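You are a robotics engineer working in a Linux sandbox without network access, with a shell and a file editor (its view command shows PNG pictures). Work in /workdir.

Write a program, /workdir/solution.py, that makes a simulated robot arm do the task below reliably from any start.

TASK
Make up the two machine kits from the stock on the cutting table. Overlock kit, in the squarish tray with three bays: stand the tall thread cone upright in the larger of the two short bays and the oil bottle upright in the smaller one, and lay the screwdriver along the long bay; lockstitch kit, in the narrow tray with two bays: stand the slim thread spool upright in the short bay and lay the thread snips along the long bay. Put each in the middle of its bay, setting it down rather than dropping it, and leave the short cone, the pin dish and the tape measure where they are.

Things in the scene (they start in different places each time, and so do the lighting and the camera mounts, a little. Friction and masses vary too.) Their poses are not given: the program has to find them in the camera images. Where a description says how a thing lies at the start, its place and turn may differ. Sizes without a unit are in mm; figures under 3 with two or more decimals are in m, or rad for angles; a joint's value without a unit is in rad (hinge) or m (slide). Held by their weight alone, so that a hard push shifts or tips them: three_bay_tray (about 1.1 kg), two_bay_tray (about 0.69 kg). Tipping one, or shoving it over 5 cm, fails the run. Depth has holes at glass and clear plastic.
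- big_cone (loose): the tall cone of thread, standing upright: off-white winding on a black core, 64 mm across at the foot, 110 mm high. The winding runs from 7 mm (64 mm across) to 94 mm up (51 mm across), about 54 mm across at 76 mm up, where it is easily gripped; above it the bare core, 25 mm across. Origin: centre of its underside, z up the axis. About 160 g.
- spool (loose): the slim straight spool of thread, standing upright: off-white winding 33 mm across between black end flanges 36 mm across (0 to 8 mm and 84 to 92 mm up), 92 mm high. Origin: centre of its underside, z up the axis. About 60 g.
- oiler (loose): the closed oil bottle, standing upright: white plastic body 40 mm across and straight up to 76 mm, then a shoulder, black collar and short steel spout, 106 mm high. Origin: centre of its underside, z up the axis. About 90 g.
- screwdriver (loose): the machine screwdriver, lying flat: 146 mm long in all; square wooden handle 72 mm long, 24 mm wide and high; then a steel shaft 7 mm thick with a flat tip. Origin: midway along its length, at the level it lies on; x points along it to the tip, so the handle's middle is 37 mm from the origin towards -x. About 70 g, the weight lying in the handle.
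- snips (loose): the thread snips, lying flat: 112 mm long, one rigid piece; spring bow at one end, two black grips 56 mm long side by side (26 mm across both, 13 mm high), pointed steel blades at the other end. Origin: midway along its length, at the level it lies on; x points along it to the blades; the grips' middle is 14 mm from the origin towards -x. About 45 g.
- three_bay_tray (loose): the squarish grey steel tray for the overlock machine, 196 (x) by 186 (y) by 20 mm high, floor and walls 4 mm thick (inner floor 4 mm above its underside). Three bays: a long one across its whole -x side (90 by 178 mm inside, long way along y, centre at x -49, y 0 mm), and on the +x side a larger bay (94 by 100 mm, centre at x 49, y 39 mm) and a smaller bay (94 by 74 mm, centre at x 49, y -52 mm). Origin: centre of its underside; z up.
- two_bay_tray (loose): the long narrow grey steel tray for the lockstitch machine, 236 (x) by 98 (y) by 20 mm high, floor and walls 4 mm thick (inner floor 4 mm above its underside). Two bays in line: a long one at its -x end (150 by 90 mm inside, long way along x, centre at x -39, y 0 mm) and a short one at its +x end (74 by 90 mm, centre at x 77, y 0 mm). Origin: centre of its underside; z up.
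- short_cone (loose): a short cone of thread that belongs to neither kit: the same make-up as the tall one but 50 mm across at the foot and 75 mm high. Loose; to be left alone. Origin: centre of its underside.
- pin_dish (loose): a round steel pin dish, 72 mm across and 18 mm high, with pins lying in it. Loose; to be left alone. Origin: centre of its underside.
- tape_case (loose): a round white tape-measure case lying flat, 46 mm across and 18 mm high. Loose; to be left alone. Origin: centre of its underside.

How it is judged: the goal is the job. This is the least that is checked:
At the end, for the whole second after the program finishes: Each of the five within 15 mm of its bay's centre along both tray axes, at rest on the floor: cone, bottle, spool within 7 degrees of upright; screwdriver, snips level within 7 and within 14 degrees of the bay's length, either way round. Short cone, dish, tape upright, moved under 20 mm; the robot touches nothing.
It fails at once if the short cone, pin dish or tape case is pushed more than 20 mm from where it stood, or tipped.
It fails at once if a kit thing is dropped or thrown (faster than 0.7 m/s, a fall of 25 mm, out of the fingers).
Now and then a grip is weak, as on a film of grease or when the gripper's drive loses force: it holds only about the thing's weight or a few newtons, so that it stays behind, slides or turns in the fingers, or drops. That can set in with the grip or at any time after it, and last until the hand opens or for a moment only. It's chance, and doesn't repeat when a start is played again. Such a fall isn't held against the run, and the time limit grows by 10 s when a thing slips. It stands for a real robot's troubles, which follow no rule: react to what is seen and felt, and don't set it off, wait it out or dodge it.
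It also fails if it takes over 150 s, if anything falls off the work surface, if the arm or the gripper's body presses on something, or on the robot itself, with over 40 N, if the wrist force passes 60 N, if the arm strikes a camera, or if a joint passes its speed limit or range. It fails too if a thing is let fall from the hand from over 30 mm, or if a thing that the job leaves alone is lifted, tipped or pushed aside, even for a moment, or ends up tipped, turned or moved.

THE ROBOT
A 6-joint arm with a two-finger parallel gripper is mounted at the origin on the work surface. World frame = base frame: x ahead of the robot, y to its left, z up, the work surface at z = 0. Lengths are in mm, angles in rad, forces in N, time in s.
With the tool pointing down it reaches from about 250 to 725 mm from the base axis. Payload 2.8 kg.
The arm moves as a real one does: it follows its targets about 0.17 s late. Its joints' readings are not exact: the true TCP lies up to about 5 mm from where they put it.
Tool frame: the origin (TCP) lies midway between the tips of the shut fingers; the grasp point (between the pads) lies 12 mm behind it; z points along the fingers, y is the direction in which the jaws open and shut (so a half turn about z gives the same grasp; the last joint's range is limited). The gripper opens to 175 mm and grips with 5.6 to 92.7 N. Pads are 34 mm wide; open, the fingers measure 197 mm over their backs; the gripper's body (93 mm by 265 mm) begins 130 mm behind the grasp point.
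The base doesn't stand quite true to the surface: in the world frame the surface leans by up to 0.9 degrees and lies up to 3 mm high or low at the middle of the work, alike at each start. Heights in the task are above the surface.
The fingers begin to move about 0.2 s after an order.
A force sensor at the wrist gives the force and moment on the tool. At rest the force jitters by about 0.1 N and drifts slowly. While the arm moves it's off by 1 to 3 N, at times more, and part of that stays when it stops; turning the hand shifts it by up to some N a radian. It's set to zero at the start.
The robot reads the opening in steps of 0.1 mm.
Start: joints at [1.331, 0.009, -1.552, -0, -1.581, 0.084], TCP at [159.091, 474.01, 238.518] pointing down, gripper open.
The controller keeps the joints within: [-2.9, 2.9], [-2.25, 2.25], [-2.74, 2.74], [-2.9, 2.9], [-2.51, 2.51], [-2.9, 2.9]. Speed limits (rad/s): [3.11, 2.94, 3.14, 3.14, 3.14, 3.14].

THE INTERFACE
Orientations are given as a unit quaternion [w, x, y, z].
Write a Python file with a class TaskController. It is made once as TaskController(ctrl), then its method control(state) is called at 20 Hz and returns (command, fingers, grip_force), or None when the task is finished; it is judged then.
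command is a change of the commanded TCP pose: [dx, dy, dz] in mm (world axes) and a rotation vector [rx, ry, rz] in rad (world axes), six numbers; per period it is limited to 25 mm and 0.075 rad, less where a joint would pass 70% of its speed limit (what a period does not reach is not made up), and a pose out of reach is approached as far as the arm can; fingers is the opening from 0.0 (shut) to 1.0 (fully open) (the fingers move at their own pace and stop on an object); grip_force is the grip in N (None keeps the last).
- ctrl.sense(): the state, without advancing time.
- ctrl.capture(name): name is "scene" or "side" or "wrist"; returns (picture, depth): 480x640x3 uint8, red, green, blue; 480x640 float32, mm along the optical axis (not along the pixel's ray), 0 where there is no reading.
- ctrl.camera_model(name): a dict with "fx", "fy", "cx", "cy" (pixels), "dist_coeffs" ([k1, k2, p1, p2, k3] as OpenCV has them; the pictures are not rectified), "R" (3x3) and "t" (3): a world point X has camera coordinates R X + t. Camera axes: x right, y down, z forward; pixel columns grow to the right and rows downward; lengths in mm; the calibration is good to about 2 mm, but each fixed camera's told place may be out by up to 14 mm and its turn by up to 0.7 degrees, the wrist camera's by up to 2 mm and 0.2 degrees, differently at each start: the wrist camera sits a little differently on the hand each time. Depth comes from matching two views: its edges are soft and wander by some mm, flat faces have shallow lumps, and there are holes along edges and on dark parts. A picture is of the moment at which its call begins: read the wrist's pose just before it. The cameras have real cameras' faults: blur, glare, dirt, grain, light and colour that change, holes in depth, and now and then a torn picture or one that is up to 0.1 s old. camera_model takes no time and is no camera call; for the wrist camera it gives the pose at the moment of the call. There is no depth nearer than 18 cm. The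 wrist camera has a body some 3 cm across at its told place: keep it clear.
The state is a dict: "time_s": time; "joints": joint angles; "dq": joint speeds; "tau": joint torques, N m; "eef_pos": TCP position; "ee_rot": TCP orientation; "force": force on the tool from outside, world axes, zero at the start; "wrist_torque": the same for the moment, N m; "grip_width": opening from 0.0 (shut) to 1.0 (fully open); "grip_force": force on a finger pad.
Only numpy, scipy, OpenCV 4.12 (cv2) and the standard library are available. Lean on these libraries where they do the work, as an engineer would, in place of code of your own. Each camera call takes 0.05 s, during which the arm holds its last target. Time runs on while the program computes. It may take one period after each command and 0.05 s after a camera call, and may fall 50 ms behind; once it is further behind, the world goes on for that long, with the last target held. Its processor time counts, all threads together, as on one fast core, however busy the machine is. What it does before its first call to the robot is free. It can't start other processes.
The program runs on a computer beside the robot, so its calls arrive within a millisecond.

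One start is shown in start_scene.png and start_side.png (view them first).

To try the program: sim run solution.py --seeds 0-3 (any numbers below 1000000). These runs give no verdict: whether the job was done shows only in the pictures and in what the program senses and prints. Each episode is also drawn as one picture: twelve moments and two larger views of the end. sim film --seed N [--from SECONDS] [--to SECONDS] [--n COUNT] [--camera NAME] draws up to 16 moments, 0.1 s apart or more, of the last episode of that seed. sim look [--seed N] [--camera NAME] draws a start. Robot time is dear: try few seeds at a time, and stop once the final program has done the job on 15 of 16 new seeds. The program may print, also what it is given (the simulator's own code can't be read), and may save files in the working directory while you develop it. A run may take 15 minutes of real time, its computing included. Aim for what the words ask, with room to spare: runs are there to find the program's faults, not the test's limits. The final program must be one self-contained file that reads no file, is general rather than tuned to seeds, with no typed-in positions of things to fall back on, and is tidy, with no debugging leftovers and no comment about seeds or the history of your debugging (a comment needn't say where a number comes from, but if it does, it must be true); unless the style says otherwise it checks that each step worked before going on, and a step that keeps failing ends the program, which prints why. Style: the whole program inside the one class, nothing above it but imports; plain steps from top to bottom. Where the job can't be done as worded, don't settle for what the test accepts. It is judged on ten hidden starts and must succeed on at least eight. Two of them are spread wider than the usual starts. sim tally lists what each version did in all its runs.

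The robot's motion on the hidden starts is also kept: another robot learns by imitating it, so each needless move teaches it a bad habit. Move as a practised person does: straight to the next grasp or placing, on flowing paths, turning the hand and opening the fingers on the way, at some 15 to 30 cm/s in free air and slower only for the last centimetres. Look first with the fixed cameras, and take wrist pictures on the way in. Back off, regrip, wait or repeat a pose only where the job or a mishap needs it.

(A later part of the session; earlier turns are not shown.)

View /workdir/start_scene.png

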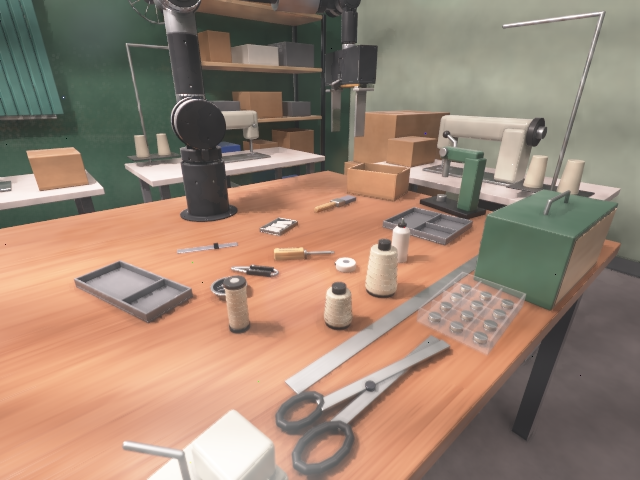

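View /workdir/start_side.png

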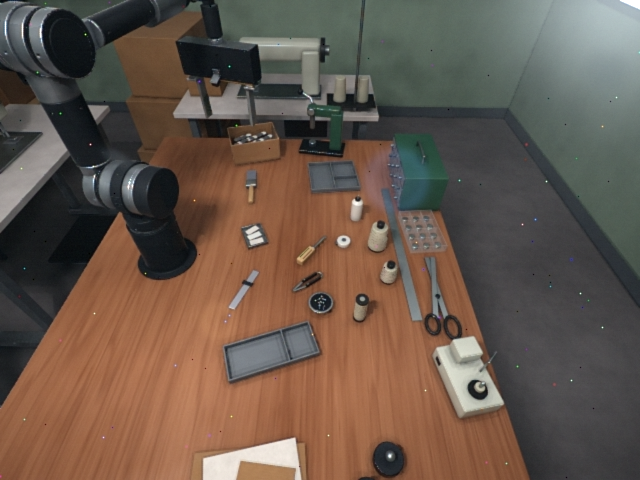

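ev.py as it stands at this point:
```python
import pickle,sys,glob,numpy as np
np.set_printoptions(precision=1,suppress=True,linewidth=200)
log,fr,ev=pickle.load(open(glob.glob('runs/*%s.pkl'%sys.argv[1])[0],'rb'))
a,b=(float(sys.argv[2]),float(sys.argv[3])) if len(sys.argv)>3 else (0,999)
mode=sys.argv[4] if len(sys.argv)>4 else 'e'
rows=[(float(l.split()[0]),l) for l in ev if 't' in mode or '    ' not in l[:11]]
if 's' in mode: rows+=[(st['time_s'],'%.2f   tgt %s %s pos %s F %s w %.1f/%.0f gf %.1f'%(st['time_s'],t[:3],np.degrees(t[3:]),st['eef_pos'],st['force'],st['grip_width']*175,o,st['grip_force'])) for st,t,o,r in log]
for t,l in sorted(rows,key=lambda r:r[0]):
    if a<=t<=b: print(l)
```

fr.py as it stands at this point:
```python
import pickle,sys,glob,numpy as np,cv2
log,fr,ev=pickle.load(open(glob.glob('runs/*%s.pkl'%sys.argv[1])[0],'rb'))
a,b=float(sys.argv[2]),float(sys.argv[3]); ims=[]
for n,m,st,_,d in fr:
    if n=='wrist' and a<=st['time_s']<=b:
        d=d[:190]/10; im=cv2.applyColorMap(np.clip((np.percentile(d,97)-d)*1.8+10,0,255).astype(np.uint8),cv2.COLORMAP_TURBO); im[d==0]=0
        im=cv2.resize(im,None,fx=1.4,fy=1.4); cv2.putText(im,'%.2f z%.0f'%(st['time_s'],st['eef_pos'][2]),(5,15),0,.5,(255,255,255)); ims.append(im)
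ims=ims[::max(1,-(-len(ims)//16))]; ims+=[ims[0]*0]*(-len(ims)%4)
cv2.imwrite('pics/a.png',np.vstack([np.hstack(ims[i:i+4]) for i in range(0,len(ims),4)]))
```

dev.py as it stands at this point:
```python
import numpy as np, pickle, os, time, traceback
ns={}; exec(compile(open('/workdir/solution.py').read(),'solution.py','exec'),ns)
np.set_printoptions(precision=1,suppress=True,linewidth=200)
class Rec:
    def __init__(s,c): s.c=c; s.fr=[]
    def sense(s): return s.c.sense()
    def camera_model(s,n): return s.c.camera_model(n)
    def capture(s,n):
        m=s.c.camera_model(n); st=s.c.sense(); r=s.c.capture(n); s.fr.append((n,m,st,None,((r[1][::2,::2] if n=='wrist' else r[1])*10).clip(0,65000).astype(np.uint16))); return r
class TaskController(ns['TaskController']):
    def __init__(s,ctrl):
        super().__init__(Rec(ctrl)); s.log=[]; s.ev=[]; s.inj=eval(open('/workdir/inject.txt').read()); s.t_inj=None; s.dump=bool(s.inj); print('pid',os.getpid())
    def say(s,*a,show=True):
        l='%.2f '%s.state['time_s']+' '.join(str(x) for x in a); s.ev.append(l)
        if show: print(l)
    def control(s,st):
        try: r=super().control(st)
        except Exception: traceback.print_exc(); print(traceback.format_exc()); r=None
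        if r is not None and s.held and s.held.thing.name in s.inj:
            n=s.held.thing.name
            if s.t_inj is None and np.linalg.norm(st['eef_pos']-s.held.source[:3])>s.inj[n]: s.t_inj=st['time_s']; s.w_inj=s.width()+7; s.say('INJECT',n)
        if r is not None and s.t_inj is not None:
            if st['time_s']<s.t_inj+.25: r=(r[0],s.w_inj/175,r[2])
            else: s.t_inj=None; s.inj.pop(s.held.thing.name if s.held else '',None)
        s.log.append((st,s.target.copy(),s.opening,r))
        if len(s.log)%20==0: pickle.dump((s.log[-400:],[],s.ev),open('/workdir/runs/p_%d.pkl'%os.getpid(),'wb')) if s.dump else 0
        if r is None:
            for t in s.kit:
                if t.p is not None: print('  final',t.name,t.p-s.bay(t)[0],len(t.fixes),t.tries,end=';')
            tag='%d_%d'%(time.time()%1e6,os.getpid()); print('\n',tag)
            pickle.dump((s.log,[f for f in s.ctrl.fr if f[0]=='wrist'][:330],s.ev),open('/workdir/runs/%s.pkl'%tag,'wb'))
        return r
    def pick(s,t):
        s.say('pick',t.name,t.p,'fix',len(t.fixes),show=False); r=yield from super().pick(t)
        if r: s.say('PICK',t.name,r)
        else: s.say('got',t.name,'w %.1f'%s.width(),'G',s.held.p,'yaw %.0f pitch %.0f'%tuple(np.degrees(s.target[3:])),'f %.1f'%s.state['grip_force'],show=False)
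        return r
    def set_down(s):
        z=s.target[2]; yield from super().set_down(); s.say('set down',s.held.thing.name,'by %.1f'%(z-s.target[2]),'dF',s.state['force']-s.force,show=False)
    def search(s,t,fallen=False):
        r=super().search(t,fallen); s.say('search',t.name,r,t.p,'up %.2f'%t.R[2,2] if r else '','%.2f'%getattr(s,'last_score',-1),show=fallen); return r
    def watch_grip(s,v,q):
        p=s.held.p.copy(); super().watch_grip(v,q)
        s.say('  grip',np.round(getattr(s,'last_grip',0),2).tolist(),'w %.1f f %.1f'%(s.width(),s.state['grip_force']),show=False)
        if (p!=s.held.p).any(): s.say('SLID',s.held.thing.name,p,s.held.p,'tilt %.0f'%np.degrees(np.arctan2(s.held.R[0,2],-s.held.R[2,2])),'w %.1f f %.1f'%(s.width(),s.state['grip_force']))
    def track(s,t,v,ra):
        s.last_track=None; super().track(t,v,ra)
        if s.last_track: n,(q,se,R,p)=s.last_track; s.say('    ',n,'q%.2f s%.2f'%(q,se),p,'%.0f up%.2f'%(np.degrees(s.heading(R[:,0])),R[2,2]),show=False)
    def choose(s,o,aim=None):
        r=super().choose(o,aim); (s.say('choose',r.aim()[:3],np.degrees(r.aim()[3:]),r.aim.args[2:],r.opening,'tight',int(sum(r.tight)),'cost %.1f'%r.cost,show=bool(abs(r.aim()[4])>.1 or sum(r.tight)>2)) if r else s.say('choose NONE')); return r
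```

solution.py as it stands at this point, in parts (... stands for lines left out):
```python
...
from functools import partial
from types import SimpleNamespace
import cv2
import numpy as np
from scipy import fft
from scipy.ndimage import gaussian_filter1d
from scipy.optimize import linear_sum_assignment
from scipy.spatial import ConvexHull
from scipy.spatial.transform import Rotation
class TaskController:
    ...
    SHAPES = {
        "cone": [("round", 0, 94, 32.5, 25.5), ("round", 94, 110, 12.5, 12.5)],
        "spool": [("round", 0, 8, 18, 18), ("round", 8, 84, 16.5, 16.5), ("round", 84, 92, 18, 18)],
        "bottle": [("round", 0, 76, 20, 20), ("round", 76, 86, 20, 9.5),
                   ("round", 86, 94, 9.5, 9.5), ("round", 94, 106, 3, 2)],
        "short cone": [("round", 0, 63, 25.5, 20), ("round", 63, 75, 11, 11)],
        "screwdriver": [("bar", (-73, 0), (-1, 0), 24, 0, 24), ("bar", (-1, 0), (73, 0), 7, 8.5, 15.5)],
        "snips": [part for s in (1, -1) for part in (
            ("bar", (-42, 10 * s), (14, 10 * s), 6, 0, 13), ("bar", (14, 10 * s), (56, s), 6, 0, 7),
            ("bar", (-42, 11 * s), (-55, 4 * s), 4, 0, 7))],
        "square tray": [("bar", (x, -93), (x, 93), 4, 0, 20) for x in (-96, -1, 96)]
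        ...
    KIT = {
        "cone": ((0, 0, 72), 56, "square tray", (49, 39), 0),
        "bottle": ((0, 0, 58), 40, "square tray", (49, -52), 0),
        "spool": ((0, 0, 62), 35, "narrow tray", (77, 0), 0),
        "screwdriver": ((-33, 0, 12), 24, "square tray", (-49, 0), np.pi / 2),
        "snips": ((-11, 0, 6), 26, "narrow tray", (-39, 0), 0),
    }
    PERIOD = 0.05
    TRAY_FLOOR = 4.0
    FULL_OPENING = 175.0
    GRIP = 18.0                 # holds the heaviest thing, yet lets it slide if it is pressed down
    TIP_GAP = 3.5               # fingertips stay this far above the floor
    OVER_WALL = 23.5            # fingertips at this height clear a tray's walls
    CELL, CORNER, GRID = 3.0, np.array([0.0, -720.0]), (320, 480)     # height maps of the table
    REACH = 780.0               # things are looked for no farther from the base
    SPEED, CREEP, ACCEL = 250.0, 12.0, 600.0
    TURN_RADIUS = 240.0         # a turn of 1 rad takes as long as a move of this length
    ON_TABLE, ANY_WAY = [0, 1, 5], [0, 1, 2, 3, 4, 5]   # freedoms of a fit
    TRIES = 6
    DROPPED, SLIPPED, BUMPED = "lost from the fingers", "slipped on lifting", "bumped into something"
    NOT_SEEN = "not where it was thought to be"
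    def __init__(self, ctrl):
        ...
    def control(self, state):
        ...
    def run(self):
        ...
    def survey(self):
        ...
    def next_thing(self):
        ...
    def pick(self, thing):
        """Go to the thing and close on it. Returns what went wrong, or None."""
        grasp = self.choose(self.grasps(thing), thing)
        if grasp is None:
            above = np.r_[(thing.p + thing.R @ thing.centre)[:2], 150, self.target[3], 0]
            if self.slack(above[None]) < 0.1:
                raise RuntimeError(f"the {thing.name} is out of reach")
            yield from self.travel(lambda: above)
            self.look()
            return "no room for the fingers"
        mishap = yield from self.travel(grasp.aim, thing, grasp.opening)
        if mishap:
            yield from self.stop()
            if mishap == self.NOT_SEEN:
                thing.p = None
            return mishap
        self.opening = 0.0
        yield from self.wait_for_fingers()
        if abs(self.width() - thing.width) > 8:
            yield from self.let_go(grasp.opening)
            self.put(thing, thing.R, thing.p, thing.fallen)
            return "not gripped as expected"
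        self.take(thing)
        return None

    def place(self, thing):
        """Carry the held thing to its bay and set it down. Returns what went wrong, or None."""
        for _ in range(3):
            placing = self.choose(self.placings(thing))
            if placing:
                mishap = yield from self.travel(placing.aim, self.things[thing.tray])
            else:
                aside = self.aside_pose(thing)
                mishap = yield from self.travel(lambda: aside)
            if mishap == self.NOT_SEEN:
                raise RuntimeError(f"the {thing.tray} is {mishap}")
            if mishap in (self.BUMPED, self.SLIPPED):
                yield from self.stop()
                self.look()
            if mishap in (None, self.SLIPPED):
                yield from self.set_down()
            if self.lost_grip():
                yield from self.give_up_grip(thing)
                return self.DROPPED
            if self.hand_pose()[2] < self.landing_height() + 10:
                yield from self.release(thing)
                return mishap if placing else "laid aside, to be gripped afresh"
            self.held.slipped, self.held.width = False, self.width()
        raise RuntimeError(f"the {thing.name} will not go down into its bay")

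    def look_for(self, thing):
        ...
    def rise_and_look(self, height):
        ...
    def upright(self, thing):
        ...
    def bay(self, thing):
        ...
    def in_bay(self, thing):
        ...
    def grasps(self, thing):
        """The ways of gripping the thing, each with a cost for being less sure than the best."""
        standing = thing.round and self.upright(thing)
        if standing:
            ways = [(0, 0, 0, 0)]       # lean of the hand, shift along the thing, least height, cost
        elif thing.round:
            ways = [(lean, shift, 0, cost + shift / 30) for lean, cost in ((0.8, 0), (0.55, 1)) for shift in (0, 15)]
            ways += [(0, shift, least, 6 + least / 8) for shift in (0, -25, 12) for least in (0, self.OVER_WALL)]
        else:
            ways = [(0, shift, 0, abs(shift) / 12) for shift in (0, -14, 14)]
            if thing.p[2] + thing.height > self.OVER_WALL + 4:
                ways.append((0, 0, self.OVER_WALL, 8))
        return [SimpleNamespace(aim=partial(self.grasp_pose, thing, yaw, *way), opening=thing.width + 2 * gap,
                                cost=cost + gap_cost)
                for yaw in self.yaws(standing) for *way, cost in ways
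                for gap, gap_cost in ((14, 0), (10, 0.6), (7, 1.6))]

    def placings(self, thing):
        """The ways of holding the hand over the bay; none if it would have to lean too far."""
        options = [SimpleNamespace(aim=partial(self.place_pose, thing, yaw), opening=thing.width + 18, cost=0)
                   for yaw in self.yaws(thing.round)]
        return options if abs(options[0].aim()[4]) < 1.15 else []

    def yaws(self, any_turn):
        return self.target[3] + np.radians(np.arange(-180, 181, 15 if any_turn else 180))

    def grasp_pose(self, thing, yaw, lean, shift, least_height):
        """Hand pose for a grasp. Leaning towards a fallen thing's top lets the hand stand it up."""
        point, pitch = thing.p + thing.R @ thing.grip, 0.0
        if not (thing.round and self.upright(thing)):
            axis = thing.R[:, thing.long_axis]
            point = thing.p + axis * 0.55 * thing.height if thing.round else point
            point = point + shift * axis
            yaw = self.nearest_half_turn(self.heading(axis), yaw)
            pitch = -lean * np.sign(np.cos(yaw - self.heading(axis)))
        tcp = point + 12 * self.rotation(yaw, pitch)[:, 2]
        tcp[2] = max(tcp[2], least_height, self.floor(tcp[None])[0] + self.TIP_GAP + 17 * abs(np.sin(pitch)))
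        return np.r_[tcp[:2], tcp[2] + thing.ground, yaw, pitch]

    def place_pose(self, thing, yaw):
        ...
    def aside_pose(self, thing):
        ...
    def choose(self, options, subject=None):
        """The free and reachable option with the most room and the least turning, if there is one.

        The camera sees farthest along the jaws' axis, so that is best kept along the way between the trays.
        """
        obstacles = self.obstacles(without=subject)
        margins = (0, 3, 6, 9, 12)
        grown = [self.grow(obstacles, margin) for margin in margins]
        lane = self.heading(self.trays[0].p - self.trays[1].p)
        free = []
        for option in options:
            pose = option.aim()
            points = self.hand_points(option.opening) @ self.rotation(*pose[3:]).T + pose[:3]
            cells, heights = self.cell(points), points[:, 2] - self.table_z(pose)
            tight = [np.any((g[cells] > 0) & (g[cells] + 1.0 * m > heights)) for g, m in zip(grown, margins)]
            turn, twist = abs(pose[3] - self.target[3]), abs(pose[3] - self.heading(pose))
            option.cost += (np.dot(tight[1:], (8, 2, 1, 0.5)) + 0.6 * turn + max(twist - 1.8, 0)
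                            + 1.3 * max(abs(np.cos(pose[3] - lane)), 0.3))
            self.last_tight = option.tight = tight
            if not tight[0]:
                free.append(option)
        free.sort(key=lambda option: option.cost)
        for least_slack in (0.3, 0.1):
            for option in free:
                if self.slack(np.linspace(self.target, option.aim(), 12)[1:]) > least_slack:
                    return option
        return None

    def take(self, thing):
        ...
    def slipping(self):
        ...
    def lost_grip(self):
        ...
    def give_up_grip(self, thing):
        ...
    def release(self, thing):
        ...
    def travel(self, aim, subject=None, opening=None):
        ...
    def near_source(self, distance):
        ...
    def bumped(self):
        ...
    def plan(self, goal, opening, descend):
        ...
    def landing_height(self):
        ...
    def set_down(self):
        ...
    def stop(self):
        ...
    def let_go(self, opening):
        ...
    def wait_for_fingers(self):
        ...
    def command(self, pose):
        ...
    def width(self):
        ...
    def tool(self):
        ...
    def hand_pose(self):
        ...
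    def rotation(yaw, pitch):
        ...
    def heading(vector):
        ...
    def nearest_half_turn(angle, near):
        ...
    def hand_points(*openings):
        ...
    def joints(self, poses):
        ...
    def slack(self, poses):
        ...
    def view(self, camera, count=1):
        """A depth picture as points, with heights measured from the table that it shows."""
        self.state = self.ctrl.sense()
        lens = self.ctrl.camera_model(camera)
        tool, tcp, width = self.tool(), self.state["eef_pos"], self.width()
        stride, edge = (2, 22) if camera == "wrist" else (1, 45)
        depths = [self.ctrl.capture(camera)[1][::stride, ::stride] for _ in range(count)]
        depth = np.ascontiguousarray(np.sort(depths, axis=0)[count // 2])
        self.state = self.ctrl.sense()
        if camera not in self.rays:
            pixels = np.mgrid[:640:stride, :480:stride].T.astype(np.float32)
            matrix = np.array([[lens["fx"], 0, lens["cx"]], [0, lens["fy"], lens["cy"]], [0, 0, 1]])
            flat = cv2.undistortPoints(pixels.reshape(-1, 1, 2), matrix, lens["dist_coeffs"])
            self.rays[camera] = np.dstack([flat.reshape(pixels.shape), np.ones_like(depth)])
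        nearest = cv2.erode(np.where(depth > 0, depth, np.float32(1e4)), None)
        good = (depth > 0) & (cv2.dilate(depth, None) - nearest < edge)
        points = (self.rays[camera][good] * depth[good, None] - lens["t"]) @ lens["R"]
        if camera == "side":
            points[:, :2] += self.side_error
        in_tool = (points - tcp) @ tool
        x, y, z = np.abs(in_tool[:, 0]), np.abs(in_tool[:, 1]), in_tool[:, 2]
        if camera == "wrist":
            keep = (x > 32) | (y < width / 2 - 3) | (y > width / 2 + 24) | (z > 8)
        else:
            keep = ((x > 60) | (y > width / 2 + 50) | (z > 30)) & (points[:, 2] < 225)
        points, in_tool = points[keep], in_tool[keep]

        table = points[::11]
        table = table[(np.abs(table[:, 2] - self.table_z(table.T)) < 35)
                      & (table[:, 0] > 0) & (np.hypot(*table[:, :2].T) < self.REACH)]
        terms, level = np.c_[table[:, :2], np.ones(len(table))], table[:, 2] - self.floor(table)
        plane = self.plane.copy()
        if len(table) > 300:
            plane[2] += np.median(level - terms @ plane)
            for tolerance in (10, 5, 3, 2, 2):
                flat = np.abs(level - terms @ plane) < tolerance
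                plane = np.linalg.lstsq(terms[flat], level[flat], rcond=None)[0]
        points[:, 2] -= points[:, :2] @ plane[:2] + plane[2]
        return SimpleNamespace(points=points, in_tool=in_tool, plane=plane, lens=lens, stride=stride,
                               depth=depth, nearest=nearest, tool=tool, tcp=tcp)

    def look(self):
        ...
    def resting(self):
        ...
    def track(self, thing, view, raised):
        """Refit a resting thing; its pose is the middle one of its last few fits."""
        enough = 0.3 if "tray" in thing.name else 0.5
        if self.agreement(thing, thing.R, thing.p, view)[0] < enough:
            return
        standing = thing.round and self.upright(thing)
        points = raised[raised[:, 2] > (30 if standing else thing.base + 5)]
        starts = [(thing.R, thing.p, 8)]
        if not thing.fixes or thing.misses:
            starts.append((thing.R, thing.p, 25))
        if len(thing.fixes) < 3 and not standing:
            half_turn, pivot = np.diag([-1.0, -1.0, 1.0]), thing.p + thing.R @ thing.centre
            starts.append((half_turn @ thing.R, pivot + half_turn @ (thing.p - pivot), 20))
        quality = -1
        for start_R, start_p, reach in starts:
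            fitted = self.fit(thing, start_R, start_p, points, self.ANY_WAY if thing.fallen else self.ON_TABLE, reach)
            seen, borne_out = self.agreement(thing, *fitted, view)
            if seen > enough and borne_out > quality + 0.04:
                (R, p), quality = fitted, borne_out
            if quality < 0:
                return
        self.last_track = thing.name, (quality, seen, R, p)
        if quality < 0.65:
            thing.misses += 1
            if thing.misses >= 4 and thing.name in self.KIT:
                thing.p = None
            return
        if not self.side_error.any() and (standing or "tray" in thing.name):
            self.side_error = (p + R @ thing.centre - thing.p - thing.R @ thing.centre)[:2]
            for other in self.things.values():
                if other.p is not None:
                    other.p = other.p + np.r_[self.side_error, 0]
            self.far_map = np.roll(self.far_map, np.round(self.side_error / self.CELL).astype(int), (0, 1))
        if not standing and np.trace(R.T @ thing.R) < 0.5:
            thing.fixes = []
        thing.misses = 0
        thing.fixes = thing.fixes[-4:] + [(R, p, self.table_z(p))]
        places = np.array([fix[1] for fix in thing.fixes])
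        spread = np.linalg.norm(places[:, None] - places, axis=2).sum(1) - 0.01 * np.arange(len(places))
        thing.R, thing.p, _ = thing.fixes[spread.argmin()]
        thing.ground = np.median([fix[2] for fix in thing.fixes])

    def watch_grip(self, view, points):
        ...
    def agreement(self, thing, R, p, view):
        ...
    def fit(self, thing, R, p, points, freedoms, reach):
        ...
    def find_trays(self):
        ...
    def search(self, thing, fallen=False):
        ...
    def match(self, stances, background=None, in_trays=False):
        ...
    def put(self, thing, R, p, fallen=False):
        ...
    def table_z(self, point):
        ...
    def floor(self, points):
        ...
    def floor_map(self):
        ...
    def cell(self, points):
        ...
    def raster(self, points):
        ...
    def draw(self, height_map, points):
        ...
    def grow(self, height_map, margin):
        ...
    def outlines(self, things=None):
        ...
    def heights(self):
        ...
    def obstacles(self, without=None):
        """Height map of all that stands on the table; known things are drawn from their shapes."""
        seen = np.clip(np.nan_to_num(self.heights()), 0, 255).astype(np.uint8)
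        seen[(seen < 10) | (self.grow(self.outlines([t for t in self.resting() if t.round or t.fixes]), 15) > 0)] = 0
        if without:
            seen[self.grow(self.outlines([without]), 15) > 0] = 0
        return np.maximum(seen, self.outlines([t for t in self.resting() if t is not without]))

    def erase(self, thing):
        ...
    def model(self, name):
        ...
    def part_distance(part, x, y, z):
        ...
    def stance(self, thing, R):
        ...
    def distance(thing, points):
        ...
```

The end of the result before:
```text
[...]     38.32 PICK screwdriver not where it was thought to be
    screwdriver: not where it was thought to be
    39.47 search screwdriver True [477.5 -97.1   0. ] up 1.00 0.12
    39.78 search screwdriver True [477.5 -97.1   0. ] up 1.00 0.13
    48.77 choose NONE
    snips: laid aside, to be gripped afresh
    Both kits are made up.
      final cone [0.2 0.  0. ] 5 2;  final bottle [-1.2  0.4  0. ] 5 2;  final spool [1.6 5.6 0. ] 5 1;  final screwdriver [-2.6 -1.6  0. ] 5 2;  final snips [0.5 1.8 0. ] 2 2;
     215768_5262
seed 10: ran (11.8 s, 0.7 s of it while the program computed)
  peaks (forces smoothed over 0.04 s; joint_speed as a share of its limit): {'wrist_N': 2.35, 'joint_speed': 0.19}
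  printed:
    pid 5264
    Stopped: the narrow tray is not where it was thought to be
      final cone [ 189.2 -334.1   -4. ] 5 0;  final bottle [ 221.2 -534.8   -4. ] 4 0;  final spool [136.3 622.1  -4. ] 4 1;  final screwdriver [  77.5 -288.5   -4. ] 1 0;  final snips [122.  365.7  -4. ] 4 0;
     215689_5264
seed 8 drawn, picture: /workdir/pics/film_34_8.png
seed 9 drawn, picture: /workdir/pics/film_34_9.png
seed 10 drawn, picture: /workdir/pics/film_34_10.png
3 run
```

```bash
cd /workdir; rm runs/p_*; python3 ev.py 5264 0 12 t | grep -E "tray|choose|got|search" | head -60; python3 fr.py 5264 4 10; echo; python3 ev.py 5262 33 51 t | grep -vE "tray|cone|bottle|spool"; python3 ev.py 5261 26 40 | grep -v grip
```

View /workdir/pics/a.png

View /workdir/pics/film_34_10.png

```text
0.25 search screwdriver True [443.5 145.9   0. ] up 1.00 0.18
0.25 search snips True [529.8 -52.8   0. ] up 1.00 0.29
0.25 choose [655.3 236.   50. ] [26.4  0. ] (0, 0, 0) 63 tight 0 cost 1.0
1.20      square tray q0.97 s0.63 [411.9 405.7   0. ] -15 up1.00
1.50      square tray q0.99 s0.94 [412.4 406.6   0. ] -15 up1.00
1.80      square tray q0.98 s0.95 [412.7 407.6   0. ] -14 up1.00
2.10      square tray q0.99 s0.91 [413.2 409.    0. ] -15 up1.00
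2.40      square tray q0.98 s0.88 [413.4 410.4   0. ] -15 up1.00
2.70      square tray q0.97 s0.93 [413.7 411.6   0. ] -14 up1.00
3.00      square tray q0.99 s0.56 [414.1 413.3   0. ] -15 up1.00
4.45 got spool w 34.6 G [-0.5  0.  51.1] yaw 26 pitch 0 f 18.0
4.45 choose [ 522.7 -402.2   57.1] [26.4  0.1] () 53 tight 0 cost 0.5

35.32      screwdriver q0.92 s0.76 [477.1 -99.2   0. ] 108 up1.00
35.62      screwdriver q0.92 s0.85 [ 476.6 -100.1    0. ] 109 up1.00
35.92      screwdriver q0.93 s0.87 [476.5 -99.9   0. ] 109 up1.00
36.22      screwdriver q0.91 s0.87 [ 476.7 -100.1    0. ] 108 up1.00
36.52      screwdriver q0.92 s0.87 [ 476.9 -100.2    0. ] 108 up1.00
36.82      screwdriver q0.92 s0.87 [ 477.  -100.2    0. ] 108 up1.00
37.12      screwdriver q0.92 s0.87 [476.6 -99.7   0. ] 109 up1.00
37.42      screwdriver q0.91 s0.78 [476.7 -99.5   0. ] 108 up1.00
37.72      screwdriver q0.91 s0.73 [476.6 -99.7   0. ] 109 up1.00
38.02      screwdriver q0.93 s0.68 [477.6 -99.1   0. ] 107 up1.00
38.32 PICK screwdriver not where it was thought to be
39.47      snips q1.00 s0.86 [506.6 108.6   0. ] -158 up1.00
39.47 search screwdriver True [477.5 -97.1   0. ] up 1.00 0.12
39.78      snips q0.99 s0.86 [507.7 108.9   0. ] -158 up1.00
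39.78 search screwdriver True [477.5 -97.1   0. ] up 1.00 0.13
39.78 pick screwdriver [477.5 -97.1   0. ] fix 0
39.78 choose [ 486.  -129.     3.7] [-75.  -0.] (0, 0, 0) 52 tight 1 cost 2.4
40.17      screwdriver q0.97 s1.00 [476.9 -98.5  -0.1] 108 up1.00
40.17      snips q1.00 s0.88 [506.4 108.4   0. ] -158 up1.00
40.47      screwdriver q0.95 s0.99 [476.4 -98.7  -0.1] 109 up1.00
40.77      screwdriver q0.93 s1.00 [476.9 -99.2  -0.3] 108 up1.00
41.07      screwdriver q0.92 s0.94 [476.7 -99.5  -0.1] 108 up1.00
41.37      screwdriver q0.91 s0.86 [477.5 -99.4  -0.1] 108 up1.00
42.07 got screwdriver w 23.9 G [-32.9  -0.2   4.8] yaw -72 pitch 0 f 18.0
42.07 choose [ 544.1 -412.5   12.6] [-79.6  -0.4] () 42 tight 1 cost 1.9
42.37   grip [0.77, 0.91, 0.7, 0.0] w 23.9 f 18.0
42.52   grip [0.77, 0.92, 0.66, 0.0] w 23.9 f 18.0
42.67   grip [0.76, 0.91, 0.65, 0.0] w 23.9 f 18.0
42.82   grip [0.76, 0.89, 0.68, 0.0] w 23.9 f 18.0
42.97   grip [0.75, 0.91, 0.7, 0.0] w 23.9 f 18.0
43.12   grip [0.75, 0.91, 0.67, 0.0] w 23.9 f 18.0
43.42   grip [0.76, 0.91, 0.64, 0.0] w 23.9 f 18.0
43.72   grip [0.75, 0.91, 0.71, 0.0] w 23.9 f 18.0
44.02   grip [0.75, 0.91, 0.59, 0.0] w 23.9 f 18.0
44.32   grip [0.76, 0.91, 0.55, 0.0] w 23.9 f 18.0
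44.97 set down screwdriver by 0.7 dF [-1.7  2.8 12.2]
45.22 pick snips [506.6 108.6   0. ] fix 5
45.22 choose [503.8 107.4   1.1] [22.2 -0. ] (0, 14, 0) 54 tight 1 cost 3.1
45.52      screwdriver q0.90 s0.99 [ 537.1 -382.9    4. ] 102 up1.00
45.82      screwdriver q0.93 s0.99 [ 538.1 -382.5    4. ] 101 up1.00
46.12      screwdriver q0.92 s0.87 [ 537.3 -382.2    4. ] 100 up1.00
46.42      screwdriver q0.92 s0.86 [ 536.3 -380.7    4. ] 101 up1.00
46.72      screwdriver q0.87 s0.55 [ 534.8 -381.7    4. ] 101 up1.00
47.32      snips q0.99 s0.84 [505.9 108.3   0. ] -158 up1.00
47.62      snips q0.99 s0.80 [505.2 108.2   0. ] -158 up1.00
47.92      snips q1.00 s1.00 [504.2 107.5   0. ] -158 up1.00
48.77 got snips w 25.8 G [2.6 0.  4.4] yaw 22 pitch 0 f 18.0
48.77 choose NONE
49.07   grip [0.97, 0.99, 0.01, 0.03] w 25.8 f 18.0
49.22   grip [0.97, 0.97, 0.18, 0.02] w 25.8 f 18.0
49.37   grip [0.96, 0.96, 0.04, 0.02] w 25.8 f 18.0
49.52   grip [0.94, 0.95, 0.03, 0.02] w 25.8 f 18.0
49.67   grip [0.95, 0.94, 0.04, 0.02] w 25.8 f 18.0
49.82   grip [0.92, 0.96, 0.02, 0.02] w 25.8 f 18.0
49.97   grip [0.93, 0.96, 0.13, 0.02] w 25.8 f 18.0
50.12   grip [0.94, 0.96, 0.04, 0.02] w 25.8 f 18.0
50.42   grip [0.95, 0.96, 0.07, 0.02] w 25.8 f 18.0
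50.72   grip [0.95, 0.95, 0.13, 0.02] w 25.8 f 18.0
27.93 search snips True [536.8 -82.6   0. ] up 1.00 0.27
28.25 search snips True [536.8 -79.6   0. ] up 1.00 0.18
28.25 pick snips [536.8 -79.6   0. ] fix 0
28.25 choose [534.  -69.    5.5] [-75.   0.] (0, 0, 0) 54 tight 0 cost 1.8
31.39 got snips w 25.8 G [11.2 -0.1  4. ] yaw -75 pitch 0 f 18.0
31.39 choose [ 369.  -259.7   15.3] [-5.5 -0.5] () 44 tight 3 cost 4.6
34.34 set down snips by 0.7 dF [-0.9  3.5 22.3]
34.59 pick screwdriver [527.9 141.9   0. ] fix 5
34.59 choose [539.  157.3   1.7] [54.3 -0. ] (0, 14, 0) 52 tight 0 cost 2.9
37.79 got screwdriver w 23.9 G [-19.3  -0.    4.5] yaw 55 pitch 0 f 18.0
37.79 choose [463.5 328.3   5.7] [-78.9   0.1] () 42 tight 1 cost 3.3
39.44 SLID screwdriver [-19.3  -0.    4.5] [-20.3  -0.    6.2] tilt 5 w 23.9 f 18.0
```

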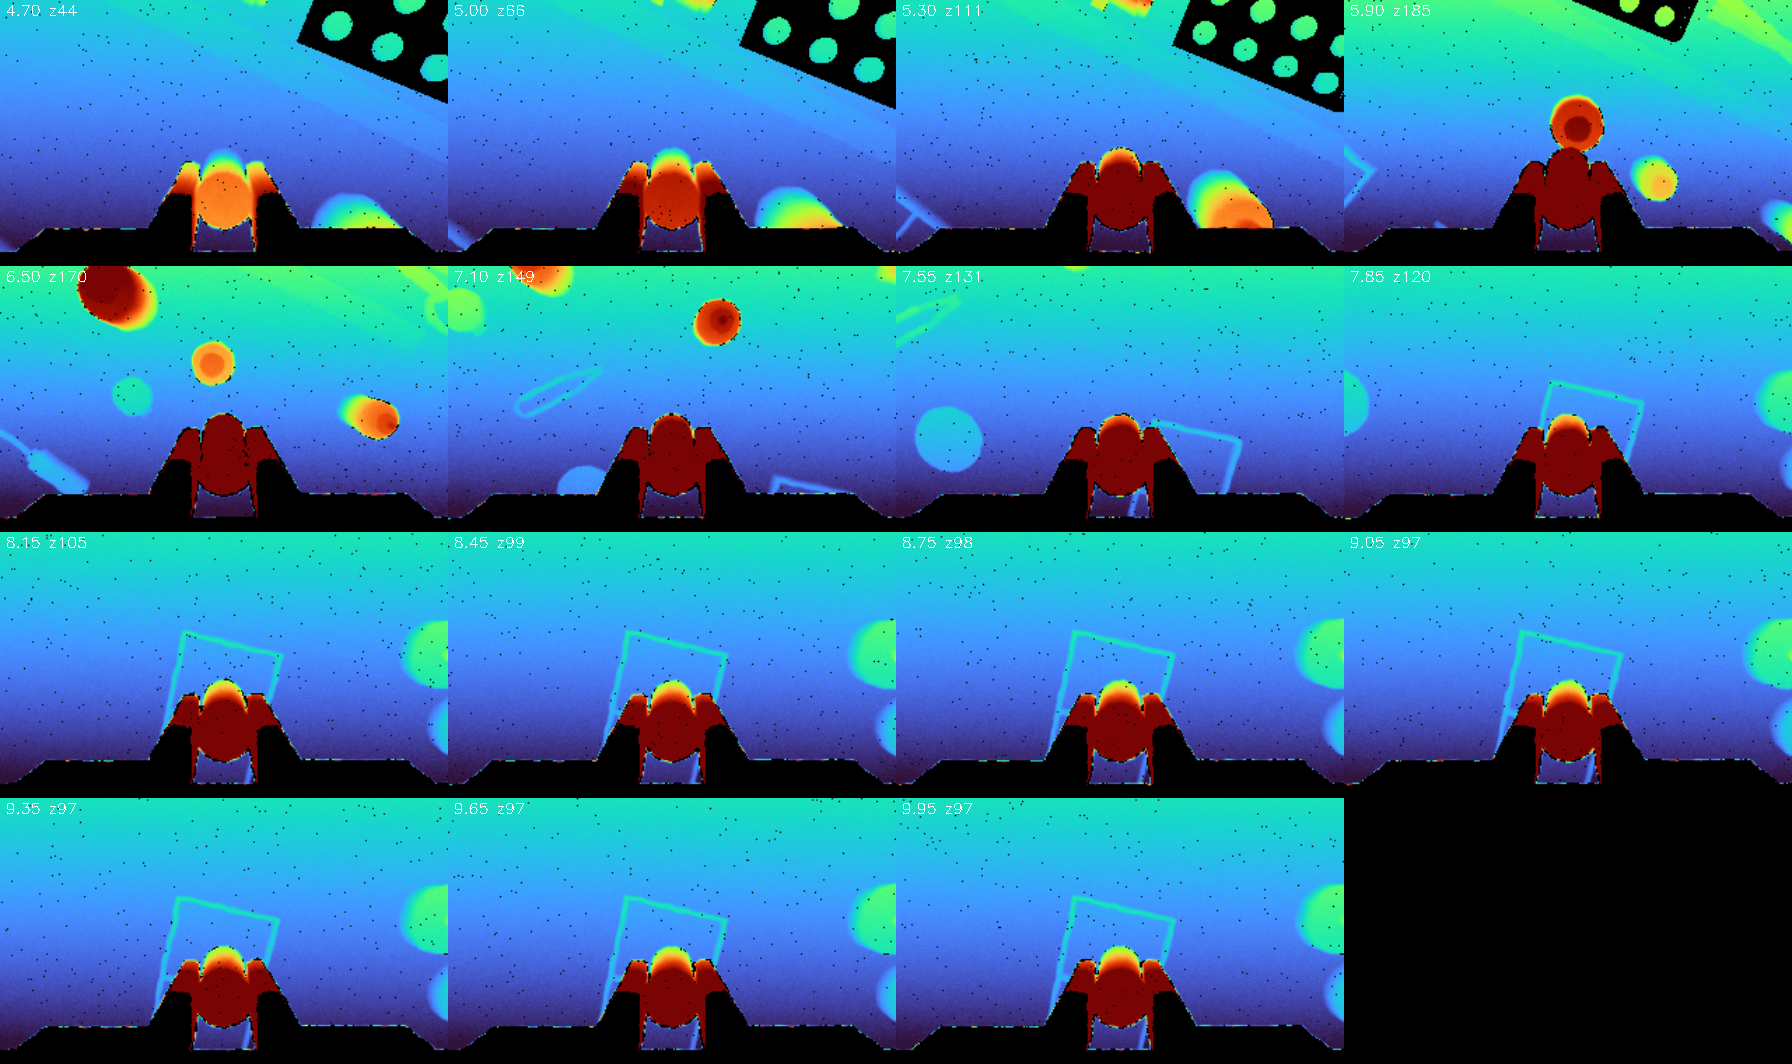

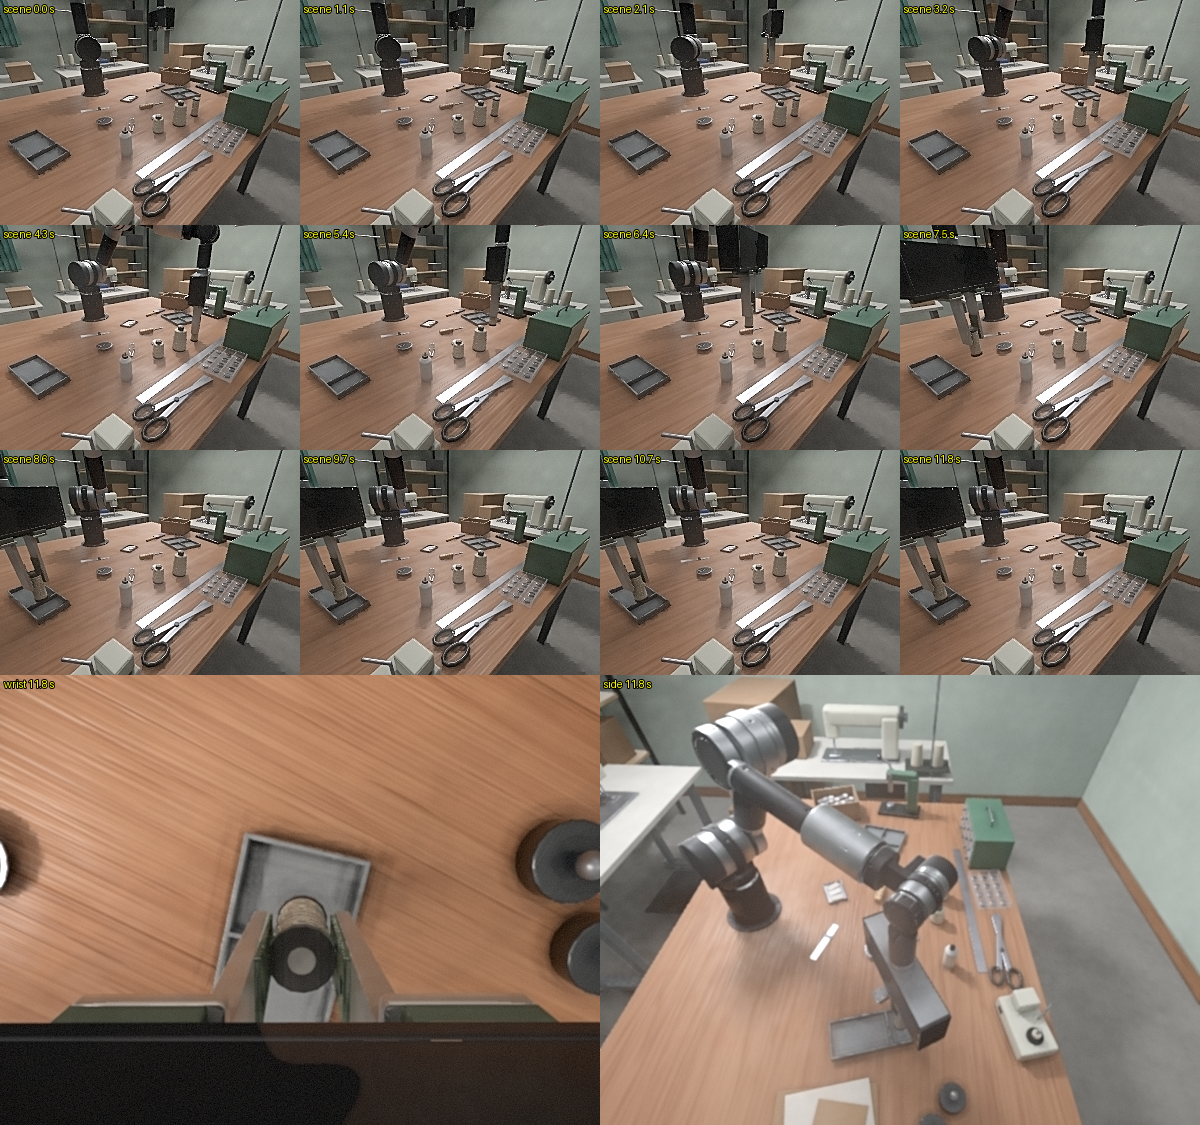

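```bash
cd /workdir; python3 - <<'E'
s=open('solution.py').read()
def sub(a,b,new):
    global s
    i=s.index(a); j=s.index(b,i); s=s[:i]+new+s[j:]
def rep(a,b):
    global s
    assert a in s,a
    s=s.replace(a,b)
rep('''        return [SimpleNamespace(aim=partial(self.grasp_pose, thing, yaw, *way), opening=thing.width + 2 * gap,
                                cost=cost + gap_cost)
                for yaw in self.yaws(standing) for *way, cost in ways
''','''        yaws = self.yaws(None if standing else self.heading(thing.R[:, thing.long_axis]))
        return [SimpleNamespace(aim=partial(self.grasp_pose, thing, yaw, *way), opening=thing.width + 2 * gap,
                                cost=cost + gap_cost)
                for yaw in yaws for *way, cost in ways
''')
rep("for yaw in self.yaws(thing.round)]","for yaw in self.yaws(None if thing.round else self.bay(thing)[1])]")
sub("    def yaws(self","    def grasp_pose",'''    def yaws(self, along):
        """Turns of the hand worth trying: either way along a heading, or all round if there is none."""
        if along is None:
            return self.target[3] + np.radians(np.arange(-180, 181, 15))
        return self.nearest_half_turn(along, self.target[3]) + np.pi * np.arange(-1, 2)

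''')
rep("abs(shift) / 12)","abs(shift) / 6)")
rep("(8, 2, 1, 0.5)","(8, 3, 0.8, 0.3)")
rep("(7, 1.6)","(7, 2)")
rep('''            if mishap == self.NOT_SEEN:
                raise RuntimeError(f"the {thing.tray} is {mishap}")
''','')
rep('''raise RuntimeError(f"the {thing.name} will not go down into its bay")''','''raise RuntimeError(f"the {thing.name} cannot be set down in the {thing.tray} ({mishap})")''')
rep('enough = 0.3 if "tray" in thing.name else 0.5','enough = 0.15 if "tray" in thing.name else 0.5')
rep('''        if self.agreement(thing, thing.R, thing.p, view)[0] < enough:
            return
''','''        in_view = self.agreement(thing, thing.R, thing.p, view)[0]
        if in_view < enough:
            return
''')
rep("if len(thing.fixes) < 3 and not standing:","if in_view > 0.5 and not standing and (len(thing.fixes) < 3 or thing.quality < 0.9):")
rep("borne_out > quality + 0.04","borne_out > quality + 0.06")
rep("        thing.misses = 0\n","        thing.misses, thing.quality = 0, quality\n")
rep('''            keep = ((x > 60) | (y > width / 2 + 50) | (z > 30)) & (points[:, 2] < 225)
''','''            keep = ((x > 60) | (y > width / 2 + 50) | (z > 30)) & ((x > 120) | (y > 165) | (z > -115))
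            keep &= points[:, 2] < 225
''')
sub("        seen[(seen < 10)","    def erase",'''        known = [t for t in self.resting() if t.round or t.fixes or t is without or "tray" in t.name]
        seen[(seen < 10) | (self.floor_map() > 0) | (self.grow(self.outlines(known), 15) > 0)] = 0
        return np.maximum(seen, self.outlines([t for t in self.resting() if t is not without]))

''')
open('solution.py','w').write(s)
s=open('dev.py').read()
rep("        r=super().choose(o,aim);","        if aim is not None and s.dump2: s.maps.append(s.obstacles())\n        r=super().choose(o,aim);")
rep("s.dump=bool(s.inj);","s.dump=bool(s.inj); s.dump2=True; s.maps=[];")
rep("            pickle.dump((s.log,[f","            np.save('/workdir/runs/m%s.npy'%tag,np.array(s.maps))\n            pickle.dump((s.log,[f")
open('dev.py','w').write(s)
E
echo "{}" > inject.txt; sim run dev.py --seeds 9-12 | grep -v drawn
cat > mp.py <<'E'
import numpy as np,cv2,glob,os
fs=sorted(glob.glob('runs/m*.npy'),key=os.path.getmtime)[-4:]; rows=[]
for f in fs:
    M=np.load(f); r=[]
    for m in M[[0,2,3,4]]:
        im=cv2.applyColorMap((np.sqrt(m.astype(float))*16).astype(np.uint8),cv2.COLORMAP_TURBO); im[m==0]=0; r.append(im)
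    rows.append(np.hstack(r))
cv2.imwrite('pics/a.png',np.vstack(rows))
E
python3 mp.py
```

View /workdir/pics/a.png

```text
seed 9: ran (35.56 s, 0.71 s of it while the program computed)
  peaks (forces smoothed over 0.04 s; joint_speed as a share of its limit): {'wrist_N': 22.48, 'joint_speed': 0.41}
  printed:
    pid 27377
    Both kits are made up.
      final cone [-2.1 -1.1  0. ] 5 1;  final bottle [0.6 0.5 0. ] 5 1;  final spool [1.9 4.7 0. ] 5 1;  final screwdriver [-0.9 -1.5  0. ] 5 1;  final snips [-0.8  2.5  0. ] 2 1;
     215895_27377
seed 10: ran (38.08 s, 0.73 s of it while the program computed)
  peaks (forces smoothed over 0.04 s; joint_speed as a share of its limit): {'wrist_N': 22.05, 'joint_speed': 0.38}
  printed:
    pid 27379
    22.88 choose [436.5 102.9   1.3] [77.7  0. ] (0, 0, 0) 52 tight 4 cost 13.9
    Both kits are made up.
      final cone [-0.9  3.4  0. ] 5 1;  final bottle [-0.6  4.8  0. ] 5 1;  final spool [-2.6  1.1  0. ] 5 1;  final screwdriver [-3.2 -1.2  0. ] 5 1;  final snips [0.  2.9 0. ] 2 1;
     215901_27379
seed 11: ran (45.17 s, 0.72 s of it while the program computed)
  peaks (forces smoothed over 0.04 s; joint_speed as a share of its limit): {'wrist_N': 18.27, 'joint_speed': 0.36}
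  printed:
    pid 27380
    cone: slipped on lifting
    15.17 SLID cone [-0.5  0.  60.9] [-1.3  0.  68.5] tilt 1 w 53.1 f 17.9
    cone: slipped on lifting
    36.97 choose [446.4 105.8   2.2] [67.6 -0. ] (0, -14, 0) 52 tight 3 cost 8.6
    Both kits are made up.
      final cone [1.9 1.6 0. ] 5 3;  final bottle [2.8 2.7 0. ] 5 1;  final spool [-0.8  1.9  0. ] 5 1;  final screwdriver [ 0.8 -0.3  0. ] 2 1;  final snips [0.4 0.1 0. ] 3 1;
     215912_27380
seed 12: ran (36.73 s, 0.72 s of it while the program computed)
  peaks (forces smoothed over 0.04 s; joint_speed as a share of its limit): {'wrist_N': 27.05, 'joint_speed': 0.32}
  printed:
    pid 27383
    Both kits are made up.
      final cone [2.1 0.8 0. ] 5 1;  final bottle [0.6 0.5 0. ] 5 1;  final spool [2.9 3.2 0. ] 5 1;  final screwdriver [ 1.7 -0.7  0. ] 5 1;  final snips [1.4 3.  0. ] 2 1;
     215899_27383
4 run
```

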